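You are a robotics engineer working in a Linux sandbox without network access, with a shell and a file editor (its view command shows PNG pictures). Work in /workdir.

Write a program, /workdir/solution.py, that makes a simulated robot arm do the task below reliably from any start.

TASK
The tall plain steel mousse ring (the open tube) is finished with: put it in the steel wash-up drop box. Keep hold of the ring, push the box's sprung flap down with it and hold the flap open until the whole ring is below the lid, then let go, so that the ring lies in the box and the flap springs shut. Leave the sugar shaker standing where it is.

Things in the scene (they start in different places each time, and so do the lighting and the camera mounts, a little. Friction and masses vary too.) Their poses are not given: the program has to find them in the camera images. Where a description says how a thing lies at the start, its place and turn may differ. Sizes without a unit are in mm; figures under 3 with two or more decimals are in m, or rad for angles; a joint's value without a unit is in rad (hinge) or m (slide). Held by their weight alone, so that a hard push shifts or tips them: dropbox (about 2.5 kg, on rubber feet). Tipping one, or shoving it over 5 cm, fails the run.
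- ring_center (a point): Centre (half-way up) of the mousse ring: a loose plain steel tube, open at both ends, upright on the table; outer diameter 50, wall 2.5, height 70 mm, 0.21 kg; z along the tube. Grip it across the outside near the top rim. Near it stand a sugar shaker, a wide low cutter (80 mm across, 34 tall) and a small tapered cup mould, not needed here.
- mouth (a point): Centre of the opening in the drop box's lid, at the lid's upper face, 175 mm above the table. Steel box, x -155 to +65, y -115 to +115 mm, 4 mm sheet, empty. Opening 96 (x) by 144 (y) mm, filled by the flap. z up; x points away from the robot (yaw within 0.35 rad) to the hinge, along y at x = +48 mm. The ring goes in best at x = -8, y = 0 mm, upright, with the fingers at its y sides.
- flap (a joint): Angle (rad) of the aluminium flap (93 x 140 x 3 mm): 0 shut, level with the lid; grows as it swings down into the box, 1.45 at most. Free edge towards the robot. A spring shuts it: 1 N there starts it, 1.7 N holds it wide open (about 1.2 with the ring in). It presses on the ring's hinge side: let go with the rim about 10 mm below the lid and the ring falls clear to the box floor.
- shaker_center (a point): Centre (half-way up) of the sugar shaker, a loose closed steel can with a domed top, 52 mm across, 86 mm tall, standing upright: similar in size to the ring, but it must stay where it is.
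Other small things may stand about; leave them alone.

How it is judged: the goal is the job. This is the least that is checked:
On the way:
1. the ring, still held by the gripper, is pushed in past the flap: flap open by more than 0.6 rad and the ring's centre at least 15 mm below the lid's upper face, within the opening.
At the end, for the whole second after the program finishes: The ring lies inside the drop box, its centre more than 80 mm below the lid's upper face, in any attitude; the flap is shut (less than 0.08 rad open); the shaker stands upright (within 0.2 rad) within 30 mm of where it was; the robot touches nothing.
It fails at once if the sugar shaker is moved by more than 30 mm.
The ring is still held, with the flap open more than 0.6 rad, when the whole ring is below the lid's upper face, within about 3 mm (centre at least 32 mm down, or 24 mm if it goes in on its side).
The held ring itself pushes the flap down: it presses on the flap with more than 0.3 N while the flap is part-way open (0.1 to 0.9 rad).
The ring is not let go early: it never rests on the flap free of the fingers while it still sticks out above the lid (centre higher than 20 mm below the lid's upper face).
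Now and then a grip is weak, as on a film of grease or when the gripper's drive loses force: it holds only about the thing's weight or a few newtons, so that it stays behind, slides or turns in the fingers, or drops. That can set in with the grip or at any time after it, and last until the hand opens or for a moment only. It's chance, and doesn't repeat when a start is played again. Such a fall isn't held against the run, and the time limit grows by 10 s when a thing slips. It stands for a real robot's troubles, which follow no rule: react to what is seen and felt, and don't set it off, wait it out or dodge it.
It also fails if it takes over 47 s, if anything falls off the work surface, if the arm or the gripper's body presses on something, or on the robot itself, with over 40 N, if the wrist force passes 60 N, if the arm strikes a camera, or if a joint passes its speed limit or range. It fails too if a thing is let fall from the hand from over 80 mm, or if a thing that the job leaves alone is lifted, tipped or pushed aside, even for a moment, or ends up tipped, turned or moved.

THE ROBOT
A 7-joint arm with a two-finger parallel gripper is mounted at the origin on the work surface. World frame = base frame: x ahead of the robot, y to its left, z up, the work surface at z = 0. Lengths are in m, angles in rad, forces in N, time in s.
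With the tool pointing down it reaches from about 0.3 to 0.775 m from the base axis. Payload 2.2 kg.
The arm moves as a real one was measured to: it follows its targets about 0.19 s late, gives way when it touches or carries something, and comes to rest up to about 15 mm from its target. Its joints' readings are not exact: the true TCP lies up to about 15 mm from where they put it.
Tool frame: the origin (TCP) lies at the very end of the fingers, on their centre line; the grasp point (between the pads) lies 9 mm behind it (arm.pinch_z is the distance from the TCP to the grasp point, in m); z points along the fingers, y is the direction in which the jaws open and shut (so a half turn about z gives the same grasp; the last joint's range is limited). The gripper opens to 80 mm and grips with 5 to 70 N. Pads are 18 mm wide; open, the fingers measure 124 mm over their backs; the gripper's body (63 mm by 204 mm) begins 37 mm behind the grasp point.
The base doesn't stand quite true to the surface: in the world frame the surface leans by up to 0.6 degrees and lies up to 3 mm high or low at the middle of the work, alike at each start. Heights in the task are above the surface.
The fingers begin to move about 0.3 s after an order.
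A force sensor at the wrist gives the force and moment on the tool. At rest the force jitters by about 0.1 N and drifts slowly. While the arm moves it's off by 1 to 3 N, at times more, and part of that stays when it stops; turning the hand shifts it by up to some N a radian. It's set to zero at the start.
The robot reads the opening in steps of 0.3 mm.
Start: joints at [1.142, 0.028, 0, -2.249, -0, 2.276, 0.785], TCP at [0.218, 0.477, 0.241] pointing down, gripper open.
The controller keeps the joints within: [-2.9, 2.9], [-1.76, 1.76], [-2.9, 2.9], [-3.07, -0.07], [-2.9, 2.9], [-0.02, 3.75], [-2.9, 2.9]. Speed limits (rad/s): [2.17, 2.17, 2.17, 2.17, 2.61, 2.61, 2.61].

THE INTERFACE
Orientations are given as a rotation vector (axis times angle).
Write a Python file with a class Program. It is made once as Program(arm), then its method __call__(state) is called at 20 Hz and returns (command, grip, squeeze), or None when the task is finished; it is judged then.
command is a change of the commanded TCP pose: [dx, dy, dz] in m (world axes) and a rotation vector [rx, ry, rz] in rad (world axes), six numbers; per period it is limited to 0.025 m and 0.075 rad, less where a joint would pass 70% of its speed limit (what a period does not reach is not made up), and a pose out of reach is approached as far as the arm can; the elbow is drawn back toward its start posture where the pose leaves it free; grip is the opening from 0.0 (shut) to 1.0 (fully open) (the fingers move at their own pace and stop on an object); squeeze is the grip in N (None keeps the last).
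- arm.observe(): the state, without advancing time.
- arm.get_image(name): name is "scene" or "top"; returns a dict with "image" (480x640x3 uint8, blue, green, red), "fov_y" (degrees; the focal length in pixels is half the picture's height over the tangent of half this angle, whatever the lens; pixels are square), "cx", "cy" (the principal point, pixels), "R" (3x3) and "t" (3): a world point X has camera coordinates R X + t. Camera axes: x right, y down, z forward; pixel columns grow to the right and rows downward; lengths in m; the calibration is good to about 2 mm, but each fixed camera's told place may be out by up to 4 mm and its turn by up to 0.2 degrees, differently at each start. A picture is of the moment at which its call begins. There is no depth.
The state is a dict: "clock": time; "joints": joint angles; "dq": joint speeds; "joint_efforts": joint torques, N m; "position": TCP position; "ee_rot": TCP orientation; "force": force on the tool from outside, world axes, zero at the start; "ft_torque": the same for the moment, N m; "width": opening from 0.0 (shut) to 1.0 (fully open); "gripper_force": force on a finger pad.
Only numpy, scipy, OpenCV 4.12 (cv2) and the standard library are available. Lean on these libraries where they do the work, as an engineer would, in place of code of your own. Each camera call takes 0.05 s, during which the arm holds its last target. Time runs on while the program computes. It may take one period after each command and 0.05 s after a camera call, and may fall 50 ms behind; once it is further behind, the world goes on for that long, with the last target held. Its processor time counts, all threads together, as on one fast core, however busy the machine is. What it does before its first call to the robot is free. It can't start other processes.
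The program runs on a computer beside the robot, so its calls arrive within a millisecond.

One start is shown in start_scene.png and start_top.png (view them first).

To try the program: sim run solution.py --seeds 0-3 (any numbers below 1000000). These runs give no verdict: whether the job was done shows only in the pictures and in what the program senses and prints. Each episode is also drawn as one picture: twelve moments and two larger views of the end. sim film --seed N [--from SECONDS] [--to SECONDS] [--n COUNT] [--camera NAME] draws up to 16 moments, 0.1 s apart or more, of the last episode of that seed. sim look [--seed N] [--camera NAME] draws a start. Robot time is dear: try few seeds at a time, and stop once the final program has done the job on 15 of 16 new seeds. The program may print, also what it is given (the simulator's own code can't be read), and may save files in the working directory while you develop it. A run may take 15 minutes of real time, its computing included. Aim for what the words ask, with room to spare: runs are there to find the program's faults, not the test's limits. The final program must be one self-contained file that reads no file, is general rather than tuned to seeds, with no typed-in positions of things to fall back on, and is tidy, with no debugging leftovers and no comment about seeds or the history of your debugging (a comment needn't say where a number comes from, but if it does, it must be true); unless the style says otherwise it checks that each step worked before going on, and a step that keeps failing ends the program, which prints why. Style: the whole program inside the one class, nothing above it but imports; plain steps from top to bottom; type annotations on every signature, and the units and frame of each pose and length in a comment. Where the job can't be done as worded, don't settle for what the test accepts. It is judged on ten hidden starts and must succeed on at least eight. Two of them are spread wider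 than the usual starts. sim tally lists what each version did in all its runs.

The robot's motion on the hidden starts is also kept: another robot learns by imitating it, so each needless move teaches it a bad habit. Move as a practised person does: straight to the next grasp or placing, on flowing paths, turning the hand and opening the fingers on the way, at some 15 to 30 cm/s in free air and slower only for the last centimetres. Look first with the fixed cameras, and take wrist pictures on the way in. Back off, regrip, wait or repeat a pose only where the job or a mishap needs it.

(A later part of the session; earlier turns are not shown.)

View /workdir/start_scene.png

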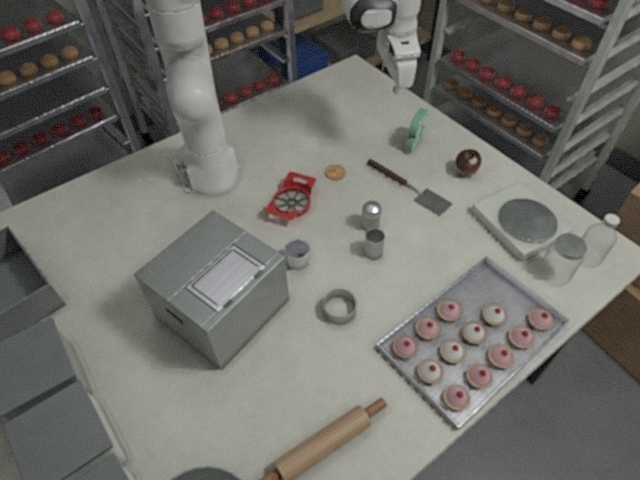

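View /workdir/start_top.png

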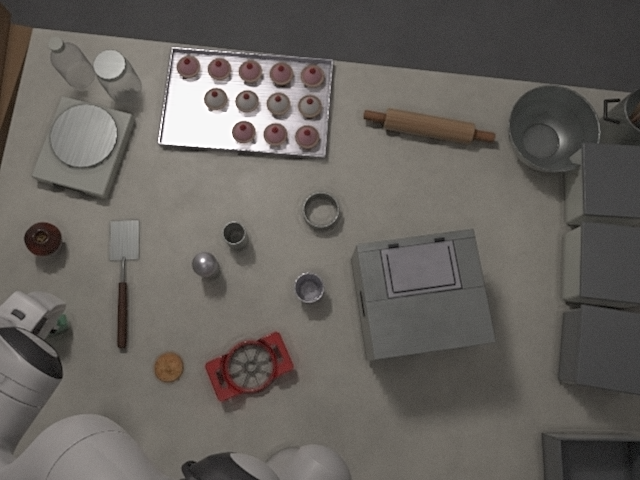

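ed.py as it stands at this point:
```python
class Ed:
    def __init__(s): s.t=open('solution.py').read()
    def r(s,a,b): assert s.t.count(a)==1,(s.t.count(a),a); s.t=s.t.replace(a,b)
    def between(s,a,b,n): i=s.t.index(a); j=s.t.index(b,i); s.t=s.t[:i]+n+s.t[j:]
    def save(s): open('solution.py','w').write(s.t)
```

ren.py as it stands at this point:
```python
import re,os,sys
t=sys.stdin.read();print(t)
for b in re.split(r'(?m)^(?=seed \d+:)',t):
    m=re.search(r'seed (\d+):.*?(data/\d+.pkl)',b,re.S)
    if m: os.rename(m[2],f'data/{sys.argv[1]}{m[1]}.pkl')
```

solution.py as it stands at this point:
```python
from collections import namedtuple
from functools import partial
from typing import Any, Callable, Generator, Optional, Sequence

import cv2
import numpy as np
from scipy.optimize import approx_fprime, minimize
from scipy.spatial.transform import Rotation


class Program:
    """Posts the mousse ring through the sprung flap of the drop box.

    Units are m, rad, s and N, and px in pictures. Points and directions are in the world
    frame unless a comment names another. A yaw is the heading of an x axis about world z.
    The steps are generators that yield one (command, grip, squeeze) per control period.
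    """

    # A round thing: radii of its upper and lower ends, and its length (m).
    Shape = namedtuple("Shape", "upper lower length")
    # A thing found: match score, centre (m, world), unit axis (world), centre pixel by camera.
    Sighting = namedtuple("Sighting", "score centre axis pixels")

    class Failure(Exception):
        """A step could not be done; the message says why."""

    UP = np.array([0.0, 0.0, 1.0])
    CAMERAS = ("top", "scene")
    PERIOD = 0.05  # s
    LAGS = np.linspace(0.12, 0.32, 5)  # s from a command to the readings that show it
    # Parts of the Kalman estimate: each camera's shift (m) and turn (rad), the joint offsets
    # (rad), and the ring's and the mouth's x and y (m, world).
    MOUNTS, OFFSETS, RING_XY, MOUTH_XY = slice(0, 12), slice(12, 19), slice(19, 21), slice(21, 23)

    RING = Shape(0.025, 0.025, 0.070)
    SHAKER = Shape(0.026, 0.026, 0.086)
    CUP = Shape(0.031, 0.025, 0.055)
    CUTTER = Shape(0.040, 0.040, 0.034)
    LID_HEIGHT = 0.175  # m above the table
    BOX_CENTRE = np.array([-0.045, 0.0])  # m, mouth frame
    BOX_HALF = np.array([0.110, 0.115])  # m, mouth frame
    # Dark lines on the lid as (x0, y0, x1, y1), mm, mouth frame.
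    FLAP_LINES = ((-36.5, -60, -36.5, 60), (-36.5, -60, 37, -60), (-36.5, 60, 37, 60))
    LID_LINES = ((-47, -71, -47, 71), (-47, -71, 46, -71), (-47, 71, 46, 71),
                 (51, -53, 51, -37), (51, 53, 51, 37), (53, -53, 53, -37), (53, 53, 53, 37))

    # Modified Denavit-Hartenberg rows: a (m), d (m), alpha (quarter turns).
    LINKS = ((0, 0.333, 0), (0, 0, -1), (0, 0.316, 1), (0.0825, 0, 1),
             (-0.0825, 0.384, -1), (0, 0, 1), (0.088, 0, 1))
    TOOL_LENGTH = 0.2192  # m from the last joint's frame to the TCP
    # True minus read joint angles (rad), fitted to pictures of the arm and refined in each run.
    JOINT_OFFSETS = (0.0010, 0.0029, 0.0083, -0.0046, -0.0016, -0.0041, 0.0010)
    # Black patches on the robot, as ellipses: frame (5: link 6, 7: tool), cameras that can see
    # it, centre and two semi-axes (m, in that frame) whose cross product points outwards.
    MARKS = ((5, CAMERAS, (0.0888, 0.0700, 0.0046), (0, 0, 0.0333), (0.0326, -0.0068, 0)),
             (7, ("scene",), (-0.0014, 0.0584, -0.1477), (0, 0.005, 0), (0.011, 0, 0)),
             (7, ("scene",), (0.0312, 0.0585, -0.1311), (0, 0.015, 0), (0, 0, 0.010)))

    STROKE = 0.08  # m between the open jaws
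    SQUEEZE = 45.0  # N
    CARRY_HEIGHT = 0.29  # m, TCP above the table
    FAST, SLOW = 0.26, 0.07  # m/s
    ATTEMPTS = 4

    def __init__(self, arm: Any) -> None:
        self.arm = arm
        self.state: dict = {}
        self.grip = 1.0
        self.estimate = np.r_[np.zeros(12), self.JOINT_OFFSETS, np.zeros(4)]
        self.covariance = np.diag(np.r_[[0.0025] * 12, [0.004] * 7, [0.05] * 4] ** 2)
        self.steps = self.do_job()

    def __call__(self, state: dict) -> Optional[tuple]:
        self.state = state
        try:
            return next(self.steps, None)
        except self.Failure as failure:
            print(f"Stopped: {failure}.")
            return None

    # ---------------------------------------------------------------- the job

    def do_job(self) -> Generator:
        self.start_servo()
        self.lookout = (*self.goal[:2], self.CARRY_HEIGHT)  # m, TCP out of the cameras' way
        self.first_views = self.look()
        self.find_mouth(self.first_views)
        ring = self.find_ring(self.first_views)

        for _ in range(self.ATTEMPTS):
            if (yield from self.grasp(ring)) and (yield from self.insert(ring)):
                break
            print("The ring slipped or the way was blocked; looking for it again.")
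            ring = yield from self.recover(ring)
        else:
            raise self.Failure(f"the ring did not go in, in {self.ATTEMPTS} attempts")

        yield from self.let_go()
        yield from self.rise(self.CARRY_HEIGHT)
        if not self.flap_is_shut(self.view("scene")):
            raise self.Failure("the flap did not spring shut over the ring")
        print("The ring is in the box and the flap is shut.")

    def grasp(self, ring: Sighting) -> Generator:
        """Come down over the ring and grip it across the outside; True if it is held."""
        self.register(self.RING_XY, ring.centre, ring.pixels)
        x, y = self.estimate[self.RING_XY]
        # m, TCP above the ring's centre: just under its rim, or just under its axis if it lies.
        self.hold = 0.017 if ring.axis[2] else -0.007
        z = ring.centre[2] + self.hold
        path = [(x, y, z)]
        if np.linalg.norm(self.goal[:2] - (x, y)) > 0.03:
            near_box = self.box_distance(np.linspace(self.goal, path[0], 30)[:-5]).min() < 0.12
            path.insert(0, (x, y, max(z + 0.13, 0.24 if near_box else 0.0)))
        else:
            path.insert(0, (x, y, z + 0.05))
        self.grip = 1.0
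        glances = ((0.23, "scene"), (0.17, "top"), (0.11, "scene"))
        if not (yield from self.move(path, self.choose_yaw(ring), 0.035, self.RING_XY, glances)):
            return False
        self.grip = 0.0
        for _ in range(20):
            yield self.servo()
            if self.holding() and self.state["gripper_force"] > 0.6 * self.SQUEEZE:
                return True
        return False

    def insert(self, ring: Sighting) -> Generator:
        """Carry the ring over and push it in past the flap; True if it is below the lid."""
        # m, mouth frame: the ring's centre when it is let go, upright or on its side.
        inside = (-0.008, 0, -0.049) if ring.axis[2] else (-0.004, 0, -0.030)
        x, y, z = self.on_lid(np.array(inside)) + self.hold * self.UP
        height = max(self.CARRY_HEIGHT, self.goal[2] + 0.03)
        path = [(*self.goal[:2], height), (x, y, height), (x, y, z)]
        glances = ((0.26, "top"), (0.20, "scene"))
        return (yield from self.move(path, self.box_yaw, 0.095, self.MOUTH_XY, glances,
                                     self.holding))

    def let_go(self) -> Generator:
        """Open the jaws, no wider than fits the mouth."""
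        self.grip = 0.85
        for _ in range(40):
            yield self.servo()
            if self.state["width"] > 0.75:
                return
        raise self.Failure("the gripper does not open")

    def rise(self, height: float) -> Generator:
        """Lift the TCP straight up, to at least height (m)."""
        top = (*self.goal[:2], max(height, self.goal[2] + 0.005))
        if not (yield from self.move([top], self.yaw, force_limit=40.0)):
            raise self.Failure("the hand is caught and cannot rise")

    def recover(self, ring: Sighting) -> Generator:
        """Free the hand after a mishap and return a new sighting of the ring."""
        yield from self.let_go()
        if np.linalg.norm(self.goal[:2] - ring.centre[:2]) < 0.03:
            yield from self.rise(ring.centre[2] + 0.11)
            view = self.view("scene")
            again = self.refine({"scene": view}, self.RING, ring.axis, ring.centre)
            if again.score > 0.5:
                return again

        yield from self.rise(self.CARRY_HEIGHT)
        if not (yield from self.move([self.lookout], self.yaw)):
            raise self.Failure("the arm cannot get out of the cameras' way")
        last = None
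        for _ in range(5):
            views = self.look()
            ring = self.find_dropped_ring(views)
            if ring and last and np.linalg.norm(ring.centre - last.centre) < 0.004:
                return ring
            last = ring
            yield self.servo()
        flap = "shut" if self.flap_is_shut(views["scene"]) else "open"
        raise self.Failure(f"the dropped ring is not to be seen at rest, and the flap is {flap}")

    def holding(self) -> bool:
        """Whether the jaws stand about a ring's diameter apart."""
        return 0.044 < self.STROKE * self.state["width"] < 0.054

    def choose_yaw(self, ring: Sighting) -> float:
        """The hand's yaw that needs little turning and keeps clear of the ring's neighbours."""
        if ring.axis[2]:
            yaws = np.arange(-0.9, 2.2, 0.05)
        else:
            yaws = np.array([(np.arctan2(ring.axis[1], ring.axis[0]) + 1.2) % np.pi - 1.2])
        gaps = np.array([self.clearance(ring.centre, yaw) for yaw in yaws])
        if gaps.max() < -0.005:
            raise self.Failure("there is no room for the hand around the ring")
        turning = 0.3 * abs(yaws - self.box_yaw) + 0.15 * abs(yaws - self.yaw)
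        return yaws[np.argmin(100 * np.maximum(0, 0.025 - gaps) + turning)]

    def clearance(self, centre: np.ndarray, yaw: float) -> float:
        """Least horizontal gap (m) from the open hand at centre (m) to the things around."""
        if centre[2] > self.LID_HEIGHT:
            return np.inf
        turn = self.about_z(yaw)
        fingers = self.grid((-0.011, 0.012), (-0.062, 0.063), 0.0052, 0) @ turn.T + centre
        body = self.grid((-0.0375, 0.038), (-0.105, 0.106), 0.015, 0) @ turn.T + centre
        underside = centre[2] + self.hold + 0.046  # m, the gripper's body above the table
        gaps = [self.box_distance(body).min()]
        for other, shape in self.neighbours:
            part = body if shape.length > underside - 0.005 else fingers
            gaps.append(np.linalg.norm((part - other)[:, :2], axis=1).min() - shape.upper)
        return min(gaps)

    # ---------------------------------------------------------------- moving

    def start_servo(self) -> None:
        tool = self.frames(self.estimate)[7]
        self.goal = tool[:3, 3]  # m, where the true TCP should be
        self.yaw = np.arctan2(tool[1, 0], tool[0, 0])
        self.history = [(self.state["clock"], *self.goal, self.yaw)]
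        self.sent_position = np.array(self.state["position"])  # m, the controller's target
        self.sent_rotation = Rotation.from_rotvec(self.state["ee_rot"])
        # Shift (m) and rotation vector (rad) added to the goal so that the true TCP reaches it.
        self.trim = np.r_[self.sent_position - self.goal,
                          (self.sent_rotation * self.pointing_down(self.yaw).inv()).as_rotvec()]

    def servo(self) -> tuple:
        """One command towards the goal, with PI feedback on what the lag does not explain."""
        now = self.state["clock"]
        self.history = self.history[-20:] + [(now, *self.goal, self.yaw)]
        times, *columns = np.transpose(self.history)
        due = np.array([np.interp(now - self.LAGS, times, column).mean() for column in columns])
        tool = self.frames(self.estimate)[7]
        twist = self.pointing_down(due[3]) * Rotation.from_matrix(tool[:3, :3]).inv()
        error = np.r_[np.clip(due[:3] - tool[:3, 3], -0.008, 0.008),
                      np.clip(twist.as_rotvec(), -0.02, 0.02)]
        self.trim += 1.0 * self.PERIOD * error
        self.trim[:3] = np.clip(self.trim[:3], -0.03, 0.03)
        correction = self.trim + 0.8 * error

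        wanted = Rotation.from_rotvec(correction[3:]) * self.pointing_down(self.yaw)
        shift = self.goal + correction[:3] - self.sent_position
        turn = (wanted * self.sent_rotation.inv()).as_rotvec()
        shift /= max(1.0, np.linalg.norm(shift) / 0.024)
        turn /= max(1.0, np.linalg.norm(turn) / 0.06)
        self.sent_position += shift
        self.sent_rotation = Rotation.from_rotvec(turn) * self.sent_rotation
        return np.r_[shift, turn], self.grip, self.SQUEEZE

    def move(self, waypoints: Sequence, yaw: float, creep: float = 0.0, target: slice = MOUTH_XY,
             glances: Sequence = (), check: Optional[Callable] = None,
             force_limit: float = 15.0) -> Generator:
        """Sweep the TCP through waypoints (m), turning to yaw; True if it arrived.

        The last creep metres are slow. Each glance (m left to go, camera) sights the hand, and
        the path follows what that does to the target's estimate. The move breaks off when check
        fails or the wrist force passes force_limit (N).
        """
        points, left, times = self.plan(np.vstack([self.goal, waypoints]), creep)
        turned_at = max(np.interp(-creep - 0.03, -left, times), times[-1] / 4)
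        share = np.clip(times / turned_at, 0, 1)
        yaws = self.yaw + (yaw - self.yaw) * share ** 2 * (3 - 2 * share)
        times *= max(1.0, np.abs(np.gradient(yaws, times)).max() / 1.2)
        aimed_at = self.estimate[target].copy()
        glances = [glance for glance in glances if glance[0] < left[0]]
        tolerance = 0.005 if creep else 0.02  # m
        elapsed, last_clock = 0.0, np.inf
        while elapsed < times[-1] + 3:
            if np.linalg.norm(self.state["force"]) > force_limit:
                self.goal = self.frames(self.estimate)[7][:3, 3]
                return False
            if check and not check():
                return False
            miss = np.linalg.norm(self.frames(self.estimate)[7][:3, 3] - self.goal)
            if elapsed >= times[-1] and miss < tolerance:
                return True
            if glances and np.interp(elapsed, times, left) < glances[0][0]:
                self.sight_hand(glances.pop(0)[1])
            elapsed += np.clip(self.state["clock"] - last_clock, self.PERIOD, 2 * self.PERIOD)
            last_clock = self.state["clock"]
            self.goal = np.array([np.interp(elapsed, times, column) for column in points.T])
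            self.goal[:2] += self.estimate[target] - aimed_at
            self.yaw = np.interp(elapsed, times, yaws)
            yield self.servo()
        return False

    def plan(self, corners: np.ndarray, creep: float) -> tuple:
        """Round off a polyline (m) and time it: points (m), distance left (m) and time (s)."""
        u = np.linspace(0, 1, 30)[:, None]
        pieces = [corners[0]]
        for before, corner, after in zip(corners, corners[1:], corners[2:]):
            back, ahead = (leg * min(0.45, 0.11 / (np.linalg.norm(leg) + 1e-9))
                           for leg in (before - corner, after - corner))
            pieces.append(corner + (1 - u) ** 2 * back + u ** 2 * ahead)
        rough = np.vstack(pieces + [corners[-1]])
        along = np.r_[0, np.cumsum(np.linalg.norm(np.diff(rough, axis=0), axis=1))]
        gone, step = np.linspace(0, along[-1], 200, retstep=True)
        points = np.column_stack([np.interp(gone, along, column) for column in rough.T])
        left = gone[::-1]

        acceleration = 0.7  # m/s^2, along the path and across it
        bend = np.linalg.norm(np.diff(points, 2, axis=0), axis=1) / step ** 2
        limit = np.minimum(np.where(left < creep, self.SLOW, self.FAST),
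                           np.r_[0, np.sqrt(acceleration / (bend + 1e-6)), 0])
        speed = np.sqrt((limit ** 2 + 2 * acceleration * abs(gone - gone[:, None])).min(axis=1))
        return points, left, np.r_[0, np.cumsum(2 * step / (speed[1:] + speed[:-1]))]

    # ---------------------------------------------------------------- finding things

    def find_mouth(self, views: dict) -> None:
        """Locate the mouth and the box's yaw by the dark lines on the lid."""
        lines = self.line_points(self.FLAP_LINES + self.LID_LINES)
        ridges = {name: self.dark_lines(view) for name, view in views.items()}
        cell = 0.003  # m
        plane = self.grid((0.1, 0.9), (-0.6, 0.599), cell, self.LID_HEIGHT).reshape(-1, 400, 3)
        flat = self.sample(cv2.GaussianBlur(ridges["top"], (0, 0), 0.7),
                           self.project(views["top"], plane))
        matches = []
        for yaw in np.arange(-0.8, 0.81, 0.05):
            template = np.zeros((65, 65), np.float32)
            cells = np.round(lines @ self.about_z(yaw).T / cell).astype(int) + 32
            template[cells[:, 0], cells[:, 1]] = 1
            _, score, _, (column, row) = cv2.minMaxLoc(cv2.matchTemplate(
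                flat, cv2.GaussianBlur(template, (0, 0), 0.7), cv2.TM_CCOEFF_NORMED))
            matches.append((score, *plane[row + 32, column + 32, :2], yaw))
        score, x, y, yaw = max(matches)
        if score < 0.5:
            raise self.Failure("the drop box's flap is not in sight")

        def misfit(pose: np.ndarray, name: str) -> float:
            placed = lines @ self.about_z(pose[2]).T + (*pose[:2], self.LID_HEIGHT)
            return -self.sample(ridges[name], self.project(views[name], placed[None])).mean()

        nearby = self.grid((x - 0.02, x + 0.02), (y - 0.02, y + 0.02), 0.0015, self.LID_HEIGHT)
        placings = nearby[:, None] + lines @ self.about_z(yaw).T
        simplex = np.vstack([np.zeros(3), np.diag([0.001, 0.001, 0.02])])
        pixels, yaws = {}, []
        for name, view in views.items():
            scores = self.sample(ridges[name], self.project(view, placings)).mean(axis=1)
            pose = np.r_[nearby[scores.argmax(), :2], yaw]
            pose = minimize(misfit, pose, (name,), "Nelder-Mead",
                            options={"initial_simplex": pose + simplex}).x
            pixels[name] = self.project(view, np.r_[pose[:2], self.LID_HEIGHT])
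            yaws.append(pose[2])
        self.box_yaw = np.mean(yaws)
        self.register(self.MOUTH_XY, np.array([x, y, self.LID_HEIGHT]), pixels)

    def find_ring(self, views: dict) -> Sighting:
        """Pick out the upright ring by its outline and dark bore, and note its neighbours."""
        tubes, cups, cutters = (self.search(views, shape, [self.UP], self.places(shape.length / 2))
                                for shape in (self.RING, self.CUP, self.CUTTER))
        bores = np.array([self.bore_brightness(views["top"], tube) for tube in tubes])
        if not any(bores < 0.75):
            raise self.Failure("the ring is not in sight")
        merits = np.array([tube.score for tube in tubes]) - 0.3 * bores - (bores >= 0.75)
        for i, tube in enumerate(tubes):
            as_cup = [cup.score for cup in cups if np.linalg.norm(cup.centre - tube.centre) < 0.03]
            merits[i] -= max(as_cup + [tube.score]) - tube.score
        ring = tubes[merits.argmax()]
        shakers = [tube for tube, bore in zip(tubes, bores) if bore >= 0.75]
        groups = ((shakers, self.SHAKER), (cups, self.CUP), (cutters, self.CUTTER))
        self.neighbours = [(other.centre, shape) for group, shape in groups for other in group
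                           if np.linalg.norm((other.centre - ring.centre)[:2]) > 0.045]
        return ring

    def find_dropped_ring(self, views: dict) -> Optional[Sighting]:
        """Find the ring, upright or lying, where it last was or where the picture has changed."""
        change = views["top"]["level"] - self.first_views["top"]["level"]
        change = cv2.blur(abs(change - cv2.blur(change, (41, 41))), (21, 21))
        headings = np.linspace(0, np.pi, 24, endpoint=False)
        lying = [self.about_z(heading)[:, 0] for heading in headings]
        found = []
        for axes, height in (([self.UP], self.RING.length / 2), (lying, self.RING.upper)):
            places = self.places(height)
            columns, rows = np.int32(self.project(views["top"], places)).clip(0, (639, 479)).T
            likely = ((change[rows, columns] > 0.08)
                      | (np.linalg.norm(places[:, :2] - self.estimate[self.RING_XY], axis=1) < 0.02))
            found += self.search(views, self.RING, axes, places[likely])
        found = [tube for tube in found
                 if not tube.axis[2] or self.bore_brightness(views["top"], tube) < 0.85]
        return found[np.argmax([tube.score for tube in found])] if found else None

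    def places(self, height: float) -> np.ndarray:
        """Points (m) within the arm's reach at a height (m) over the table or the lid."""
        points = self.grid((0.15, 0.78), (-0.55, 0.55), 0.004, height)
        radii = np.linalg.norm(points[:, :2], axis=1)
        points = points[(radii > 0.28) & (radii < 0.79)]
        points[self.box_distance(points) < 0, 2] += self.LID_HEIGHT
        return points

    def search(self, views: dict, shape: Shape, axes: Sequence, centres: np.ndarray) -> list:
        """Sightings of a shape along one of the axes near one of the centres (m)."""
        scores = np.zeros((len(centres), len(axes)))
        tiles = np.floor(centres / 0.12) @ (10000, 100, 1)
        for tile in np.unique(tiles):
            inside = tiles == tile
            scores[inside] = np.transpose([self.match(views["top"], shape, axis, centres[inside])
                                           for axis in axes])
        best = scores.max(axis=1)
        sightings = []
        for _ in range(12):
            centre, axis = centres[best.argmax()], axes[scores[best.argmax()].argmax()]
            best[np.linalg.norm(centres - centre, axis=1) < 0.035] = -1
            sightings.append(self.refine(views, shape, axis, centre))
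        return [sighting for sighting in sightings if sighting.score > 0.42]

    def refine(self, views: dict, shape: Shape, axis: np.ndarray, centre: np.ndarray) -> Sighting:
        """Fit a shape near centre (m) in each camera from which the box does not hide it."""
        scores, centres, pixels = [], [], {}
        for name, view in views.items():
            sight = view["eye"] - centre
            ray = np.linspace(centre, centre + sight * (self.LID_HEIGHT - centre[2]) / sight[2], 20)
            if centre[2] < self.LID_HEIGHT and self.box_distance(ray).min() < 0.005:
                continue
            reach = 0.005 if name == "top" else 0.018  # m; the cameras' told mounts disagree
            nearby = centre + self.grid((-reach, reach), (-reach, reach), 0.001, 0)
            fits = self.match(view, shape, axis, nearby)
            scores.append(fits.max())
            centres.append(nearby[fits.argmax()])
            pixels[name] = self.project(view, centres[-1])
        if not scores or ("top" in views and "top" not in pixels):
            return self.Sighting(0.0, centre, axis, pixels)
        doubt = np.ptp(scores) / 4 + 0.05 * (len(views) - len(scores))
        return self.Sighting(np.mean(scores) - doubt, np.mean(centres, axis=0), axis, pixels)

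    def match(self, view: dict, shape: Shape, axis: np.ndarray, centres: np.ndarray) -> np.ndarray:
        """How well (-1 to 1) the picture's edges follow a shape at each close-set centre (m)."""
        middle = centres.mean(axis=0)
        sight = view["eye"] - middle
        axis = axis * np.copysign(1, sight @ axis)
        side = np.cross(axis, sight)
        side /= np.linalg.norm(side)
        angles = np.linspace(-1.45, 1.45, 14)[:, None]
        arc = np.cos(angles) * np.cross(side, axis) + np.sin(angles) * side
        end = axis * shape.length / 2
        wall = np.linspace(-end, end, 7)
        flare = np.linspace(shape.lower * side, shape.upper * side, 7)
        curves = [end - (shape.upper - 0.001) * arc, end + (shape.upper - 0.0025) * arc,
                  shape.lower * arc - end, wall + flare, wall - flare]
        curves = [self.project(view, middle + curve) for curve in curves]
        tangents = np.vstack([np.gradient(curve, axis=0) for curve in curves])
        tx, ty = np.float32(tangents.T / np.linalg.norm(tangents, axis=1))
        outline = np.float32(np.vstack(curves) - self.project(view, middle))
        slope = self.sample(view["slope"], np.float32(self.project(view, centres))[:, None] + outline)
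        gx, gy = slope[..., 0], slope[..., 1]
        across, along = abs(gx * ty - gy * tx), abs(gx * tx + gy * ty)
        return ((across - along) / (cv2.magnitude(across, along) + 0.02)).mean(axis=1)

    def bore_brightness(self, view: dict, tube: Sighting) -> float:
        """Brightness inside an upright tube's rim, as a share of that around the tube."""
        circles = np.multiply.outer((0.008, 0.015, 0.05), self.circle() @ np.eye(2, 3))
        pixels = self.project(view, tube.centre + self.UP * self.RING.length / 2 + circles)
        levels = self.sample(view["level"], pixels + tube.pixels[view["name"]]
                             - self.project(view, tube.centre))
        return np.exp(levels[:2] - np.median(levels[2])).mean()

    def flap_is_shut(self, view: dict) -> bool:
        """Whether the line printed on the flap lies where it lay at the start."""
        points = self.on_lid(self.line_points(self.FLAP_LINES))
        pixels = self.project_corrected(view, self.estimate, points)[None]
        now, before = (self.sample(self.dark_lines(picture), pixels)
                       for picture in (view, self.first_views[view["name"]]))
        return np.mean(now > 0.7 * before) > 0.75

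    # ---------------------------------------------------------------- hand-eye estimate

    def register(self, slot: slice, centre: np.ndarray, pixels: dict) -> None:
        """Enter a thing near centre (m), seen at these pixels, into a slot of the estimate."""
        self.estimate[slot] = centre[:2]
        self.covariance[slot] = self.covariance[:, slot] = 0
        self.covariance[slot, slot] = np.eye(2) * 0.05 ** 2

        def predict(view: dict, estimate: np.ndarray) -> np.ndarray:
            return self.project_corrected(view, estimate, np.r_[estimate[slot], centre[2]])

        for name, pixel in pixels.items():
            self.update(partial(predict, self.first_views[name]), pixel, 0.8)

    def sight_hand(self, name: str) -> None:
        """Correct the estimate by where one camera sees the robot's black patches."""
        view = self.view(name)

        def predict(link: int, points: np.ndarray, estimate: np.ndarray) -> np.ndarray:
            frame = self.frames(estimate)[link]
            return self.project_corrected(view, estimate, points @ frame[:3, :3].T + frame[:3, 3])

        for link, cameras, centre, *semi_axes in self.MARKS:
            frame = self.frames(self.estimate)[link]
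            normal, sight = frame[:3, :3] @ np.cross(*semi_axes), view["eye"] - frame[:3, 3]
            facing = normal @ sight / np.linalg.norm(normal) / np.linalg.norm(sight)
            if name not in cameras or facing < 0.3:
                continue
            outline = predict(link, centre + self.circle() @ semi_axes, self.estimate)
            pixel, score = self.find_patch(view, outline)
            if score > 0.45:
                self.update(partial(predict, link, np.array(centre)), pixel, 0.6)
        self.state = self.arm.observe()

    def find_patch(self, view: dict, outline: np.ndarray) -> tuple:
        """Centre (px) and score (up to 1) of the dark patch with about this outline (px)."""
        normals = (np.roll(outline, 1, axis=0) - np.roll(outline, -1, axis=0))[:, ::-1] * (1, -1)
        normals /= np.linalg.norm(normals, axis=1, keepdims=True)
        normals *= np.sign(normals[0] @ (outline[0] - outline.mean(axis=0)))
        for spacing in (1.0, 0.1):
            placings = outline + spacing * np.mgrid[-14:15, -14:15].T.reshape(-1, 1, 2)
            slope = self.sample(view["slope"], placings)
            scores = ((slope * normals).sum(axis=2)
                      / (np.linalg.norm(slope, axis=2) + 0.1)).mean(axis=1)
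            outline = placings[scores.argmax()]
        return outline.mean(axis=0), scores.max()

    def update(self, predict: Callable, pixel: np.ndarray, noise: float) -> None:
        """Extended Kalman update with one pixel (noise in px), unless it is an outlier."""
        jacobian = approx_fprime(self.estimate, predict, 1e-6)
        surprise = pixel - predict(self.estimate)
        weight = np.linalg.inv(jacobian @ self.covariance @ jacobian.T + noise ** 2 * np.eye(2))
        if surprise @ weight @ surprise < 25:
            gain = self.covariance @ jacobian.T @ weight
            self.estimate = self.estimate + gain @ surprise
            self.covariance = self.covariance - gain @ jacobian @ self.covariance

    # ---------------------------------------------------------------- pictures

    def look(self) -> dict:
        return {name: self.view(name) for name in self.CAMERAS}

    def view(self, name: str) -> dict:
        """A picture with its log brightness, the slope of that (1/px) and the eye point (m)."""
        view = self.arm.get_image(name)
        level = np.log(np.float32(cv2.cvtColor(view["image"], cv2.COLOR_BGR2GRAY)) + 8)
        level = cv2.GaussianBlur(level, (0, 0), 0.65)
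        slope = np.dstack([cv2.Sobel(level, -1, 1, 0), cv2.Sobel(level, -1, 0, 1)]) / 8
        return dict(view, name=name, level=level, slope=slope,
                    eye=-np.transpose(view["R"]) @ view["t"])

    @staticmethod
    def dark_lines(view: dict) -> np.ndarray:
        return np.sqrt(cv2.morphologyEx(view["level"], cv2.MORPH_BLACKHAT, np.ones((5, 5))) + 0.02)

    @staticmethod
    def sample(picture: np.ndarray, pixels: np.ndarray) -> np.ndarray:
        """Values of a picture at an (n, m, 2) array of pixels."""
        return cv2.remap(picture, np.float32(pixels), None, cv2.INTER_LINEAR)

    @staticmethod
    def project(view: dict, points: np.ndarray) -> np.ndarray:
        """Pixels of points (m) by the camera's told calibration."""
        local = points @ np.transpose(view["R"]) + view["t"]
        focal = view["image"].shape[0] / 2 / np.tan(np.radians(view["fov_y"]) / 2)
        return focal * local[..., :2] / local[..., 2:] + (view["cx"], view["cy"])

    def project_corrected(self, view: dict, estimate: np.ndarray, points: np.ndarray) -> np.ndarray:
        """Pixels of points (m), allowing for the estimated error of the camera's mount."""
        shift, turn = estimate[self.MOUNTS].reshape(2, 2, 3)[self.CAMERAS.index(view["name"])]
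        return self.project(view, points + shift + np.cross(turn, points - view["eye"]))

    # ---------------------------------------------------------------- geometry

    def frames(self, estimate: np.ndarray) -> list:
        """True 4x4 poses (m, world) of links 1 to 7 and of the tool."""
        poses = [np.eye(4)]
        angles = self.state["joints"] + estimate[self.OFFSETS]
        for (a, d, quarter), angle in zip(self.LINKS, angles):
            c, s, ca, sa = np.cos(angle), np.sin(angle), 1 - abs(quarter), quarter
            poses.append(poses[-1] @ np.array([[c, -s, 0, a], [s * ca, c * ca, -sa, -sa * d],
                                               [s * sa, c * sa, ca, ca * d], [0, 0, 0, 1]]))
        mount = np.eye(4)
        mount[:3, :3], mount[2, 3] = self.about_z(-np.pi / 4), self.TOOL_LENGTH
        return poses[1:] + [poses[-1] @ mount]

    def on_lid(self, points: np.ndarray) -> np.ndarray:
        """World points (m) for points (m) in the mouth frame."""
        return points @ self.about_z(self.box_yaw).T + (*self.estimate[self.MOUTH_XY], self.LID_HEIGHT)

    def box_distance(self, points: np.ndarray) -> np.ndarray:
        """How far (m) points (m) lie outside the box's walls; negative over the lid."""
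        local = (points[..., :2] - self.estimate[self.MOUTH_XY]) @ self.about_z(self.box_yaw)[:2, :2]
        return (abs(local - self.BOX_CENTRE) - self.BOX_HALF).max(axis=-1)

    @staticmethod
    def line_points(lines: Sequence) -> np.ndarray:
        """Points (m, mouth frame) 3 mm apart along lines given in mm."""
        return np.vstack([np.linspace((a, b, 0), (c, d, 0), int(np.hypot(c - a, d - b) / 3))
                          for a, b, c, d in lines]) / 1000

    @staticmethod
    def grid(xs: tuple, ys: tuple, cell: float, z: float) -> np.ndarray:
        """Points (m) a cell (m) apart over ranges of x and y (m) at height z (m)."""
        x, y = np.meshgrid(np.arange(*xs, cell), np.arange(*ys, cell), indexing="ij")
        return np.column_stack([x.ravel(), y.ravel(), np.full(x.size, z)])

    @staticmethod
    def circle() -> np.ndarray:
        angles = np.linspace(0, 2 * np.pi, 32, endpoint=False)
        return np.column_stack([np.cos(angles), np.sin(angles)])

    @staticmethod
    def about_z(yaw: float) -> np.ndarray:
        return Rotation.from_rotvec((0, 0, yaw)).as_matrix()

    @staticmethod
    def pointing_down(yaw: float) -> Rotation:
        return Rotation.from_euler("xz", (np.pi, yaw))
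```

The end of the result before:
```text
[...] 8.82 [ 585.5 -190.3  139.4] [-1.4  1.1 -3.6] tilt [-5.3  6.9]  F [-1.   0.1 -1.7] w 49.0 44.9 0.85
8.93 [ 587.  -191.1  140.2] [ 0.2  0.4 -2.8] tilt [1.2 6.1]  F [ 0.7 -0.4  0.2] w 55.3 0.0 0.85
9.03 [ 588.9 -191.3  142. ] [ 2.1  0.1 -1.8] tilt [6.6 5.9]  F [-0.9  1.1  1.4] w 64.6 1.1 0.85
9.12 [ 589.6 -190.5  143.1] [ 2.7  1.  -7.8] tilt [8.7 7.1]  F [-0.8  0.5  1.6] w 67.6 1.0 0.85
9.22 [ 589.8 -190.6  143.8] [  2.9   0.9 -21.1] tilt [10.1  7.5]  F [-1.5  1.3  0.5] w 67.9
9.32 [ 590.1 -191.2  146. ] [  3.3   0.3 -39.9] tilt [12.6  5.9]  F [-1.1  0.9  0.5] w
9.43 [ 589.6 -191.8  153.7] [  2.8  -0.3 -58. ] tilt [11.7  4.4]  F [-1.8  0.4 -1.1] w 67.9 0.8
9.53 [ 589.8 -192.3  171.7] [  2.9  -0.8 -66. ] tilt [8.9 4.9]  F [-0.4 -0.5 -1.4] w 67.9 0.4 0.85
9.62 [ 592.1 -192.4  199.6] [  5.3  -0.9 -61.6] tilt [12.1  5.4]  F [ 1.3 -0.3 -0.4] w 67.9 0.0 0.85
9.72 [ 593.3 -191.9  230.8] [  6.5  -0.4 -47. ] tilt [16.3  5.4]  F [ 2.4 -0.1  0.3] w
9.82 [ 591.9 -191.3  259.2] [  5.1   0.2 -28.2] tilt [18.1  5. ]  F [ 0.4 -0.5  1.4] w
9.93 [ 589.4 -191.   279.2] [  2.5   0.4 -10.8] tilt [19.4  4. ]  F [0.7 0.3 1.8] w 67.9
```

```bash
cd /workdir; python3 - <<'E'
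from ed import *
e=Ed()
e.r('0.8 * error','0.5 * error')
e.r('self.hold = 0.017 if','self.hold = 0.020 if');e.r('-0.049)','-0.051)')
e.r('merits[i] -= max(as_cup + [tube.score]) - tube.score','merits[i] -= 2 * max(0.0, max(as_cup, default=0.0) + 0.05 - tube.score)')
e.r('''        if not any(bores < 0.75):
            raise self.Failure("the ring is not in sight")
''','')
e.r('''        ring = tubes[merits.argmax()]
''','''        if not any(merits > 0.2):
            raise self.Failure("the ring is not in sight")
        ring = tubes[merits.argmax()]
''')
e.r('sighting.score > 0.42]','sighting.score > 0.36]')
e.r('''        found = [tube for tube in found
                 if not tube.axis[2] or self.bore_brightness(views["top"], tube) < 0.85]''','''        found = [tube for tube in found if tube.score > 0.42
                 and (not tube.axis[2] or self.bore_brightness(views["top"], tube) < 0.85)]''')
e.between('        underside = centre','        return min(gaps)','''        tips = centre[2] + self.hold  # m above the table; the body begins 0.046 m higher
        gaps = [self.box_distance(body).min()]
        for other, shape in self.neighbours:
            if shape.length > tips - 0.008:
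                part = body if shape.length > tips + 0.038 else fingers
                gaps.append(np.linalg.norm((part - other)[:, :2], axis=1).min() - shape.upper)
''')
e.save()
E
cat > fault.sh <<'E'
# usage: fault.sh tag seeds kind condition
cat solution.py tail.py > f_$1.py
cat >> f_$1.py <<F
    fired=None
    def hook(s,r):
        p=s.frames(s.estimate)[7][:3,3]; z=p[2]; d=s.box_distance(p); t=s.state['clock']; k='$3'
        if s.fired is None and s.grip==0 and s.holding() and ($4): s.fired=t; print('fault',round(t,2),p.round(3))
        if s.fired and s.grip>0: s.fired=0
        if s.fired:
            if k=='drop': return (r[0],.68 if t-s.fired<.17 else 0.,r[2])
            return (r[0],r[1],float(k))
        return r
F
sim run f_$1.py --seeds $2 | python3 ren.py $1 | grep -v -e data/ -e printed -e '^$'
E
bash fault.sh A 8-9 drop 'z>.07'; bash fault.sh B 10-11 drop 'z>.25'; bash fault.sh C 0-1 drop 'd<.04'; bash fault.sh E 3-3 7 'd<.0';  bash fault.sh E 5-5 5 'd<.0'
```

```text
seed 8: ran (10.05 s, 0.85 s of it while the program computed)
  peaks (forces smoothed over 0.04 s; joint_speed as a share of its limit): {'wrist_N': 3.9, 'joint_speed': 0.32}
    fault 4.11 [0.423 0.271 0.074]
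    The ring slipped or the way was blocked; looking for it again.
    Stopped: the dropped ring is not to be seen at rest, and the flap is shut.
seed 9: ran (19.85 s, 0.6 s of it while the program computed)
  peaks (forces smoothed over 0.04 s; joint_speed as a share of its limit): {'wrist_N': 11.77, 'joint_speed': 0.62}
    fault 4.41 [0.433 0.138 0.074]
    The ring slipped or the way was blocked; looking for it again.
    The ring is in the box and the flap is shut.
seed 8 drawn, picture: /workdir/pics/film_51_8.png
seed 9 drawn, picture: /workdir/pics/film_51_9.png
2 run
seed 10: ran (10.95 s, 0.9 s of it while the program computed)
  peaks (forces smoothed over 0.04 s; joint_speed as a share of its limit): {'wrist_N': 3.37, 'joint_speed': 0.32}
    fault 4.99 [0.423 0.262 0.252]
    The ring slipped or the way was blocked; looking for it again.
    Stopped: the dropped ring is not to be seen at rest, and the flap is shut.
seed 11: ran (11.05 s, 0.9 s of it while the program computed)
  peaks (forces smoothed over 0.04 s; joint_speed as a share of its limit): {'wrist_N': 3.76, 'joint_speed': 0.36}
    fault 5.1 [0.372 0.249 0.251]
    The ring slipped or the way was blocked; looking for it again.
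    Stopped: the dropped ring is not to be seen at rest, and the flap is shut.
seed 10 drawn, picture: /workdir/pics/film_53_10.png
seed 11 drawn, picture: /workdir/pics/film_53_11.png
2 run
seed 0: ran (14.46 s, 1.06 s of it while the program computed)
  peaks (forces smoothed over 0.04 s; joint_speed as a share of its limit): {'wrist_N': 4.0, 'joint_speed': 0.36}
    fault 6.34 [ 0.528 -0.154  0.291]
    The ring slipped or the way was blocked; looking for it again.
    Stopped: the dropped ring is not to be seen at rest, and the flap is open.
seed 1: ran (13.63 s, 1.28 s of it while the program computed)
  peaks (forces smoothed over 0.04 s; joint_speed as a share of its limit): {'wrist_N': 3.79, 'joint_speed': 0.33}
    fault 5.94 [ 0.504 -0.027  0.291]
    The ring slipped or the way was blocked; looking for it again.
    Stopped: the dropped ring is not to be seen at rest, and the flap is open.
seed 0 drawn, picture: /workdir/pics/film_55_0.png
seed 1 drawn, picture: /workdir/pics/film_55_1.png
2 run
seed 3: ran (10.88 s, 0.38 s of it while the program computed)
  peaks (forces smoothed over 0.04 s; joint_speed as a share of its limit): {'wrist_N': 4.12, 'joint_speed': 0.33}
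    fault 6.18 [ 0.405 -0.081  0.29 ]
    The ring is in the box and the flap is shut.
seed 3 drawn, picture: /workdir/pics/film_56_3.png
1 run
seed 5: ran (11.23 s, 0.33 s of it while the program computed)
  peaks (forces smoothed over 0.04 s; joint_speed as a share of its limit): {'wrist_N': 6.67, 'joint_speed': 0.26}
    fault 6.48 [ 0.583 -0.079  0.29 ]
    The ring is in the box and the flap is shut.
seed 5 drawn, picture: /workdir/pics/film_57_5.png
1 run
```

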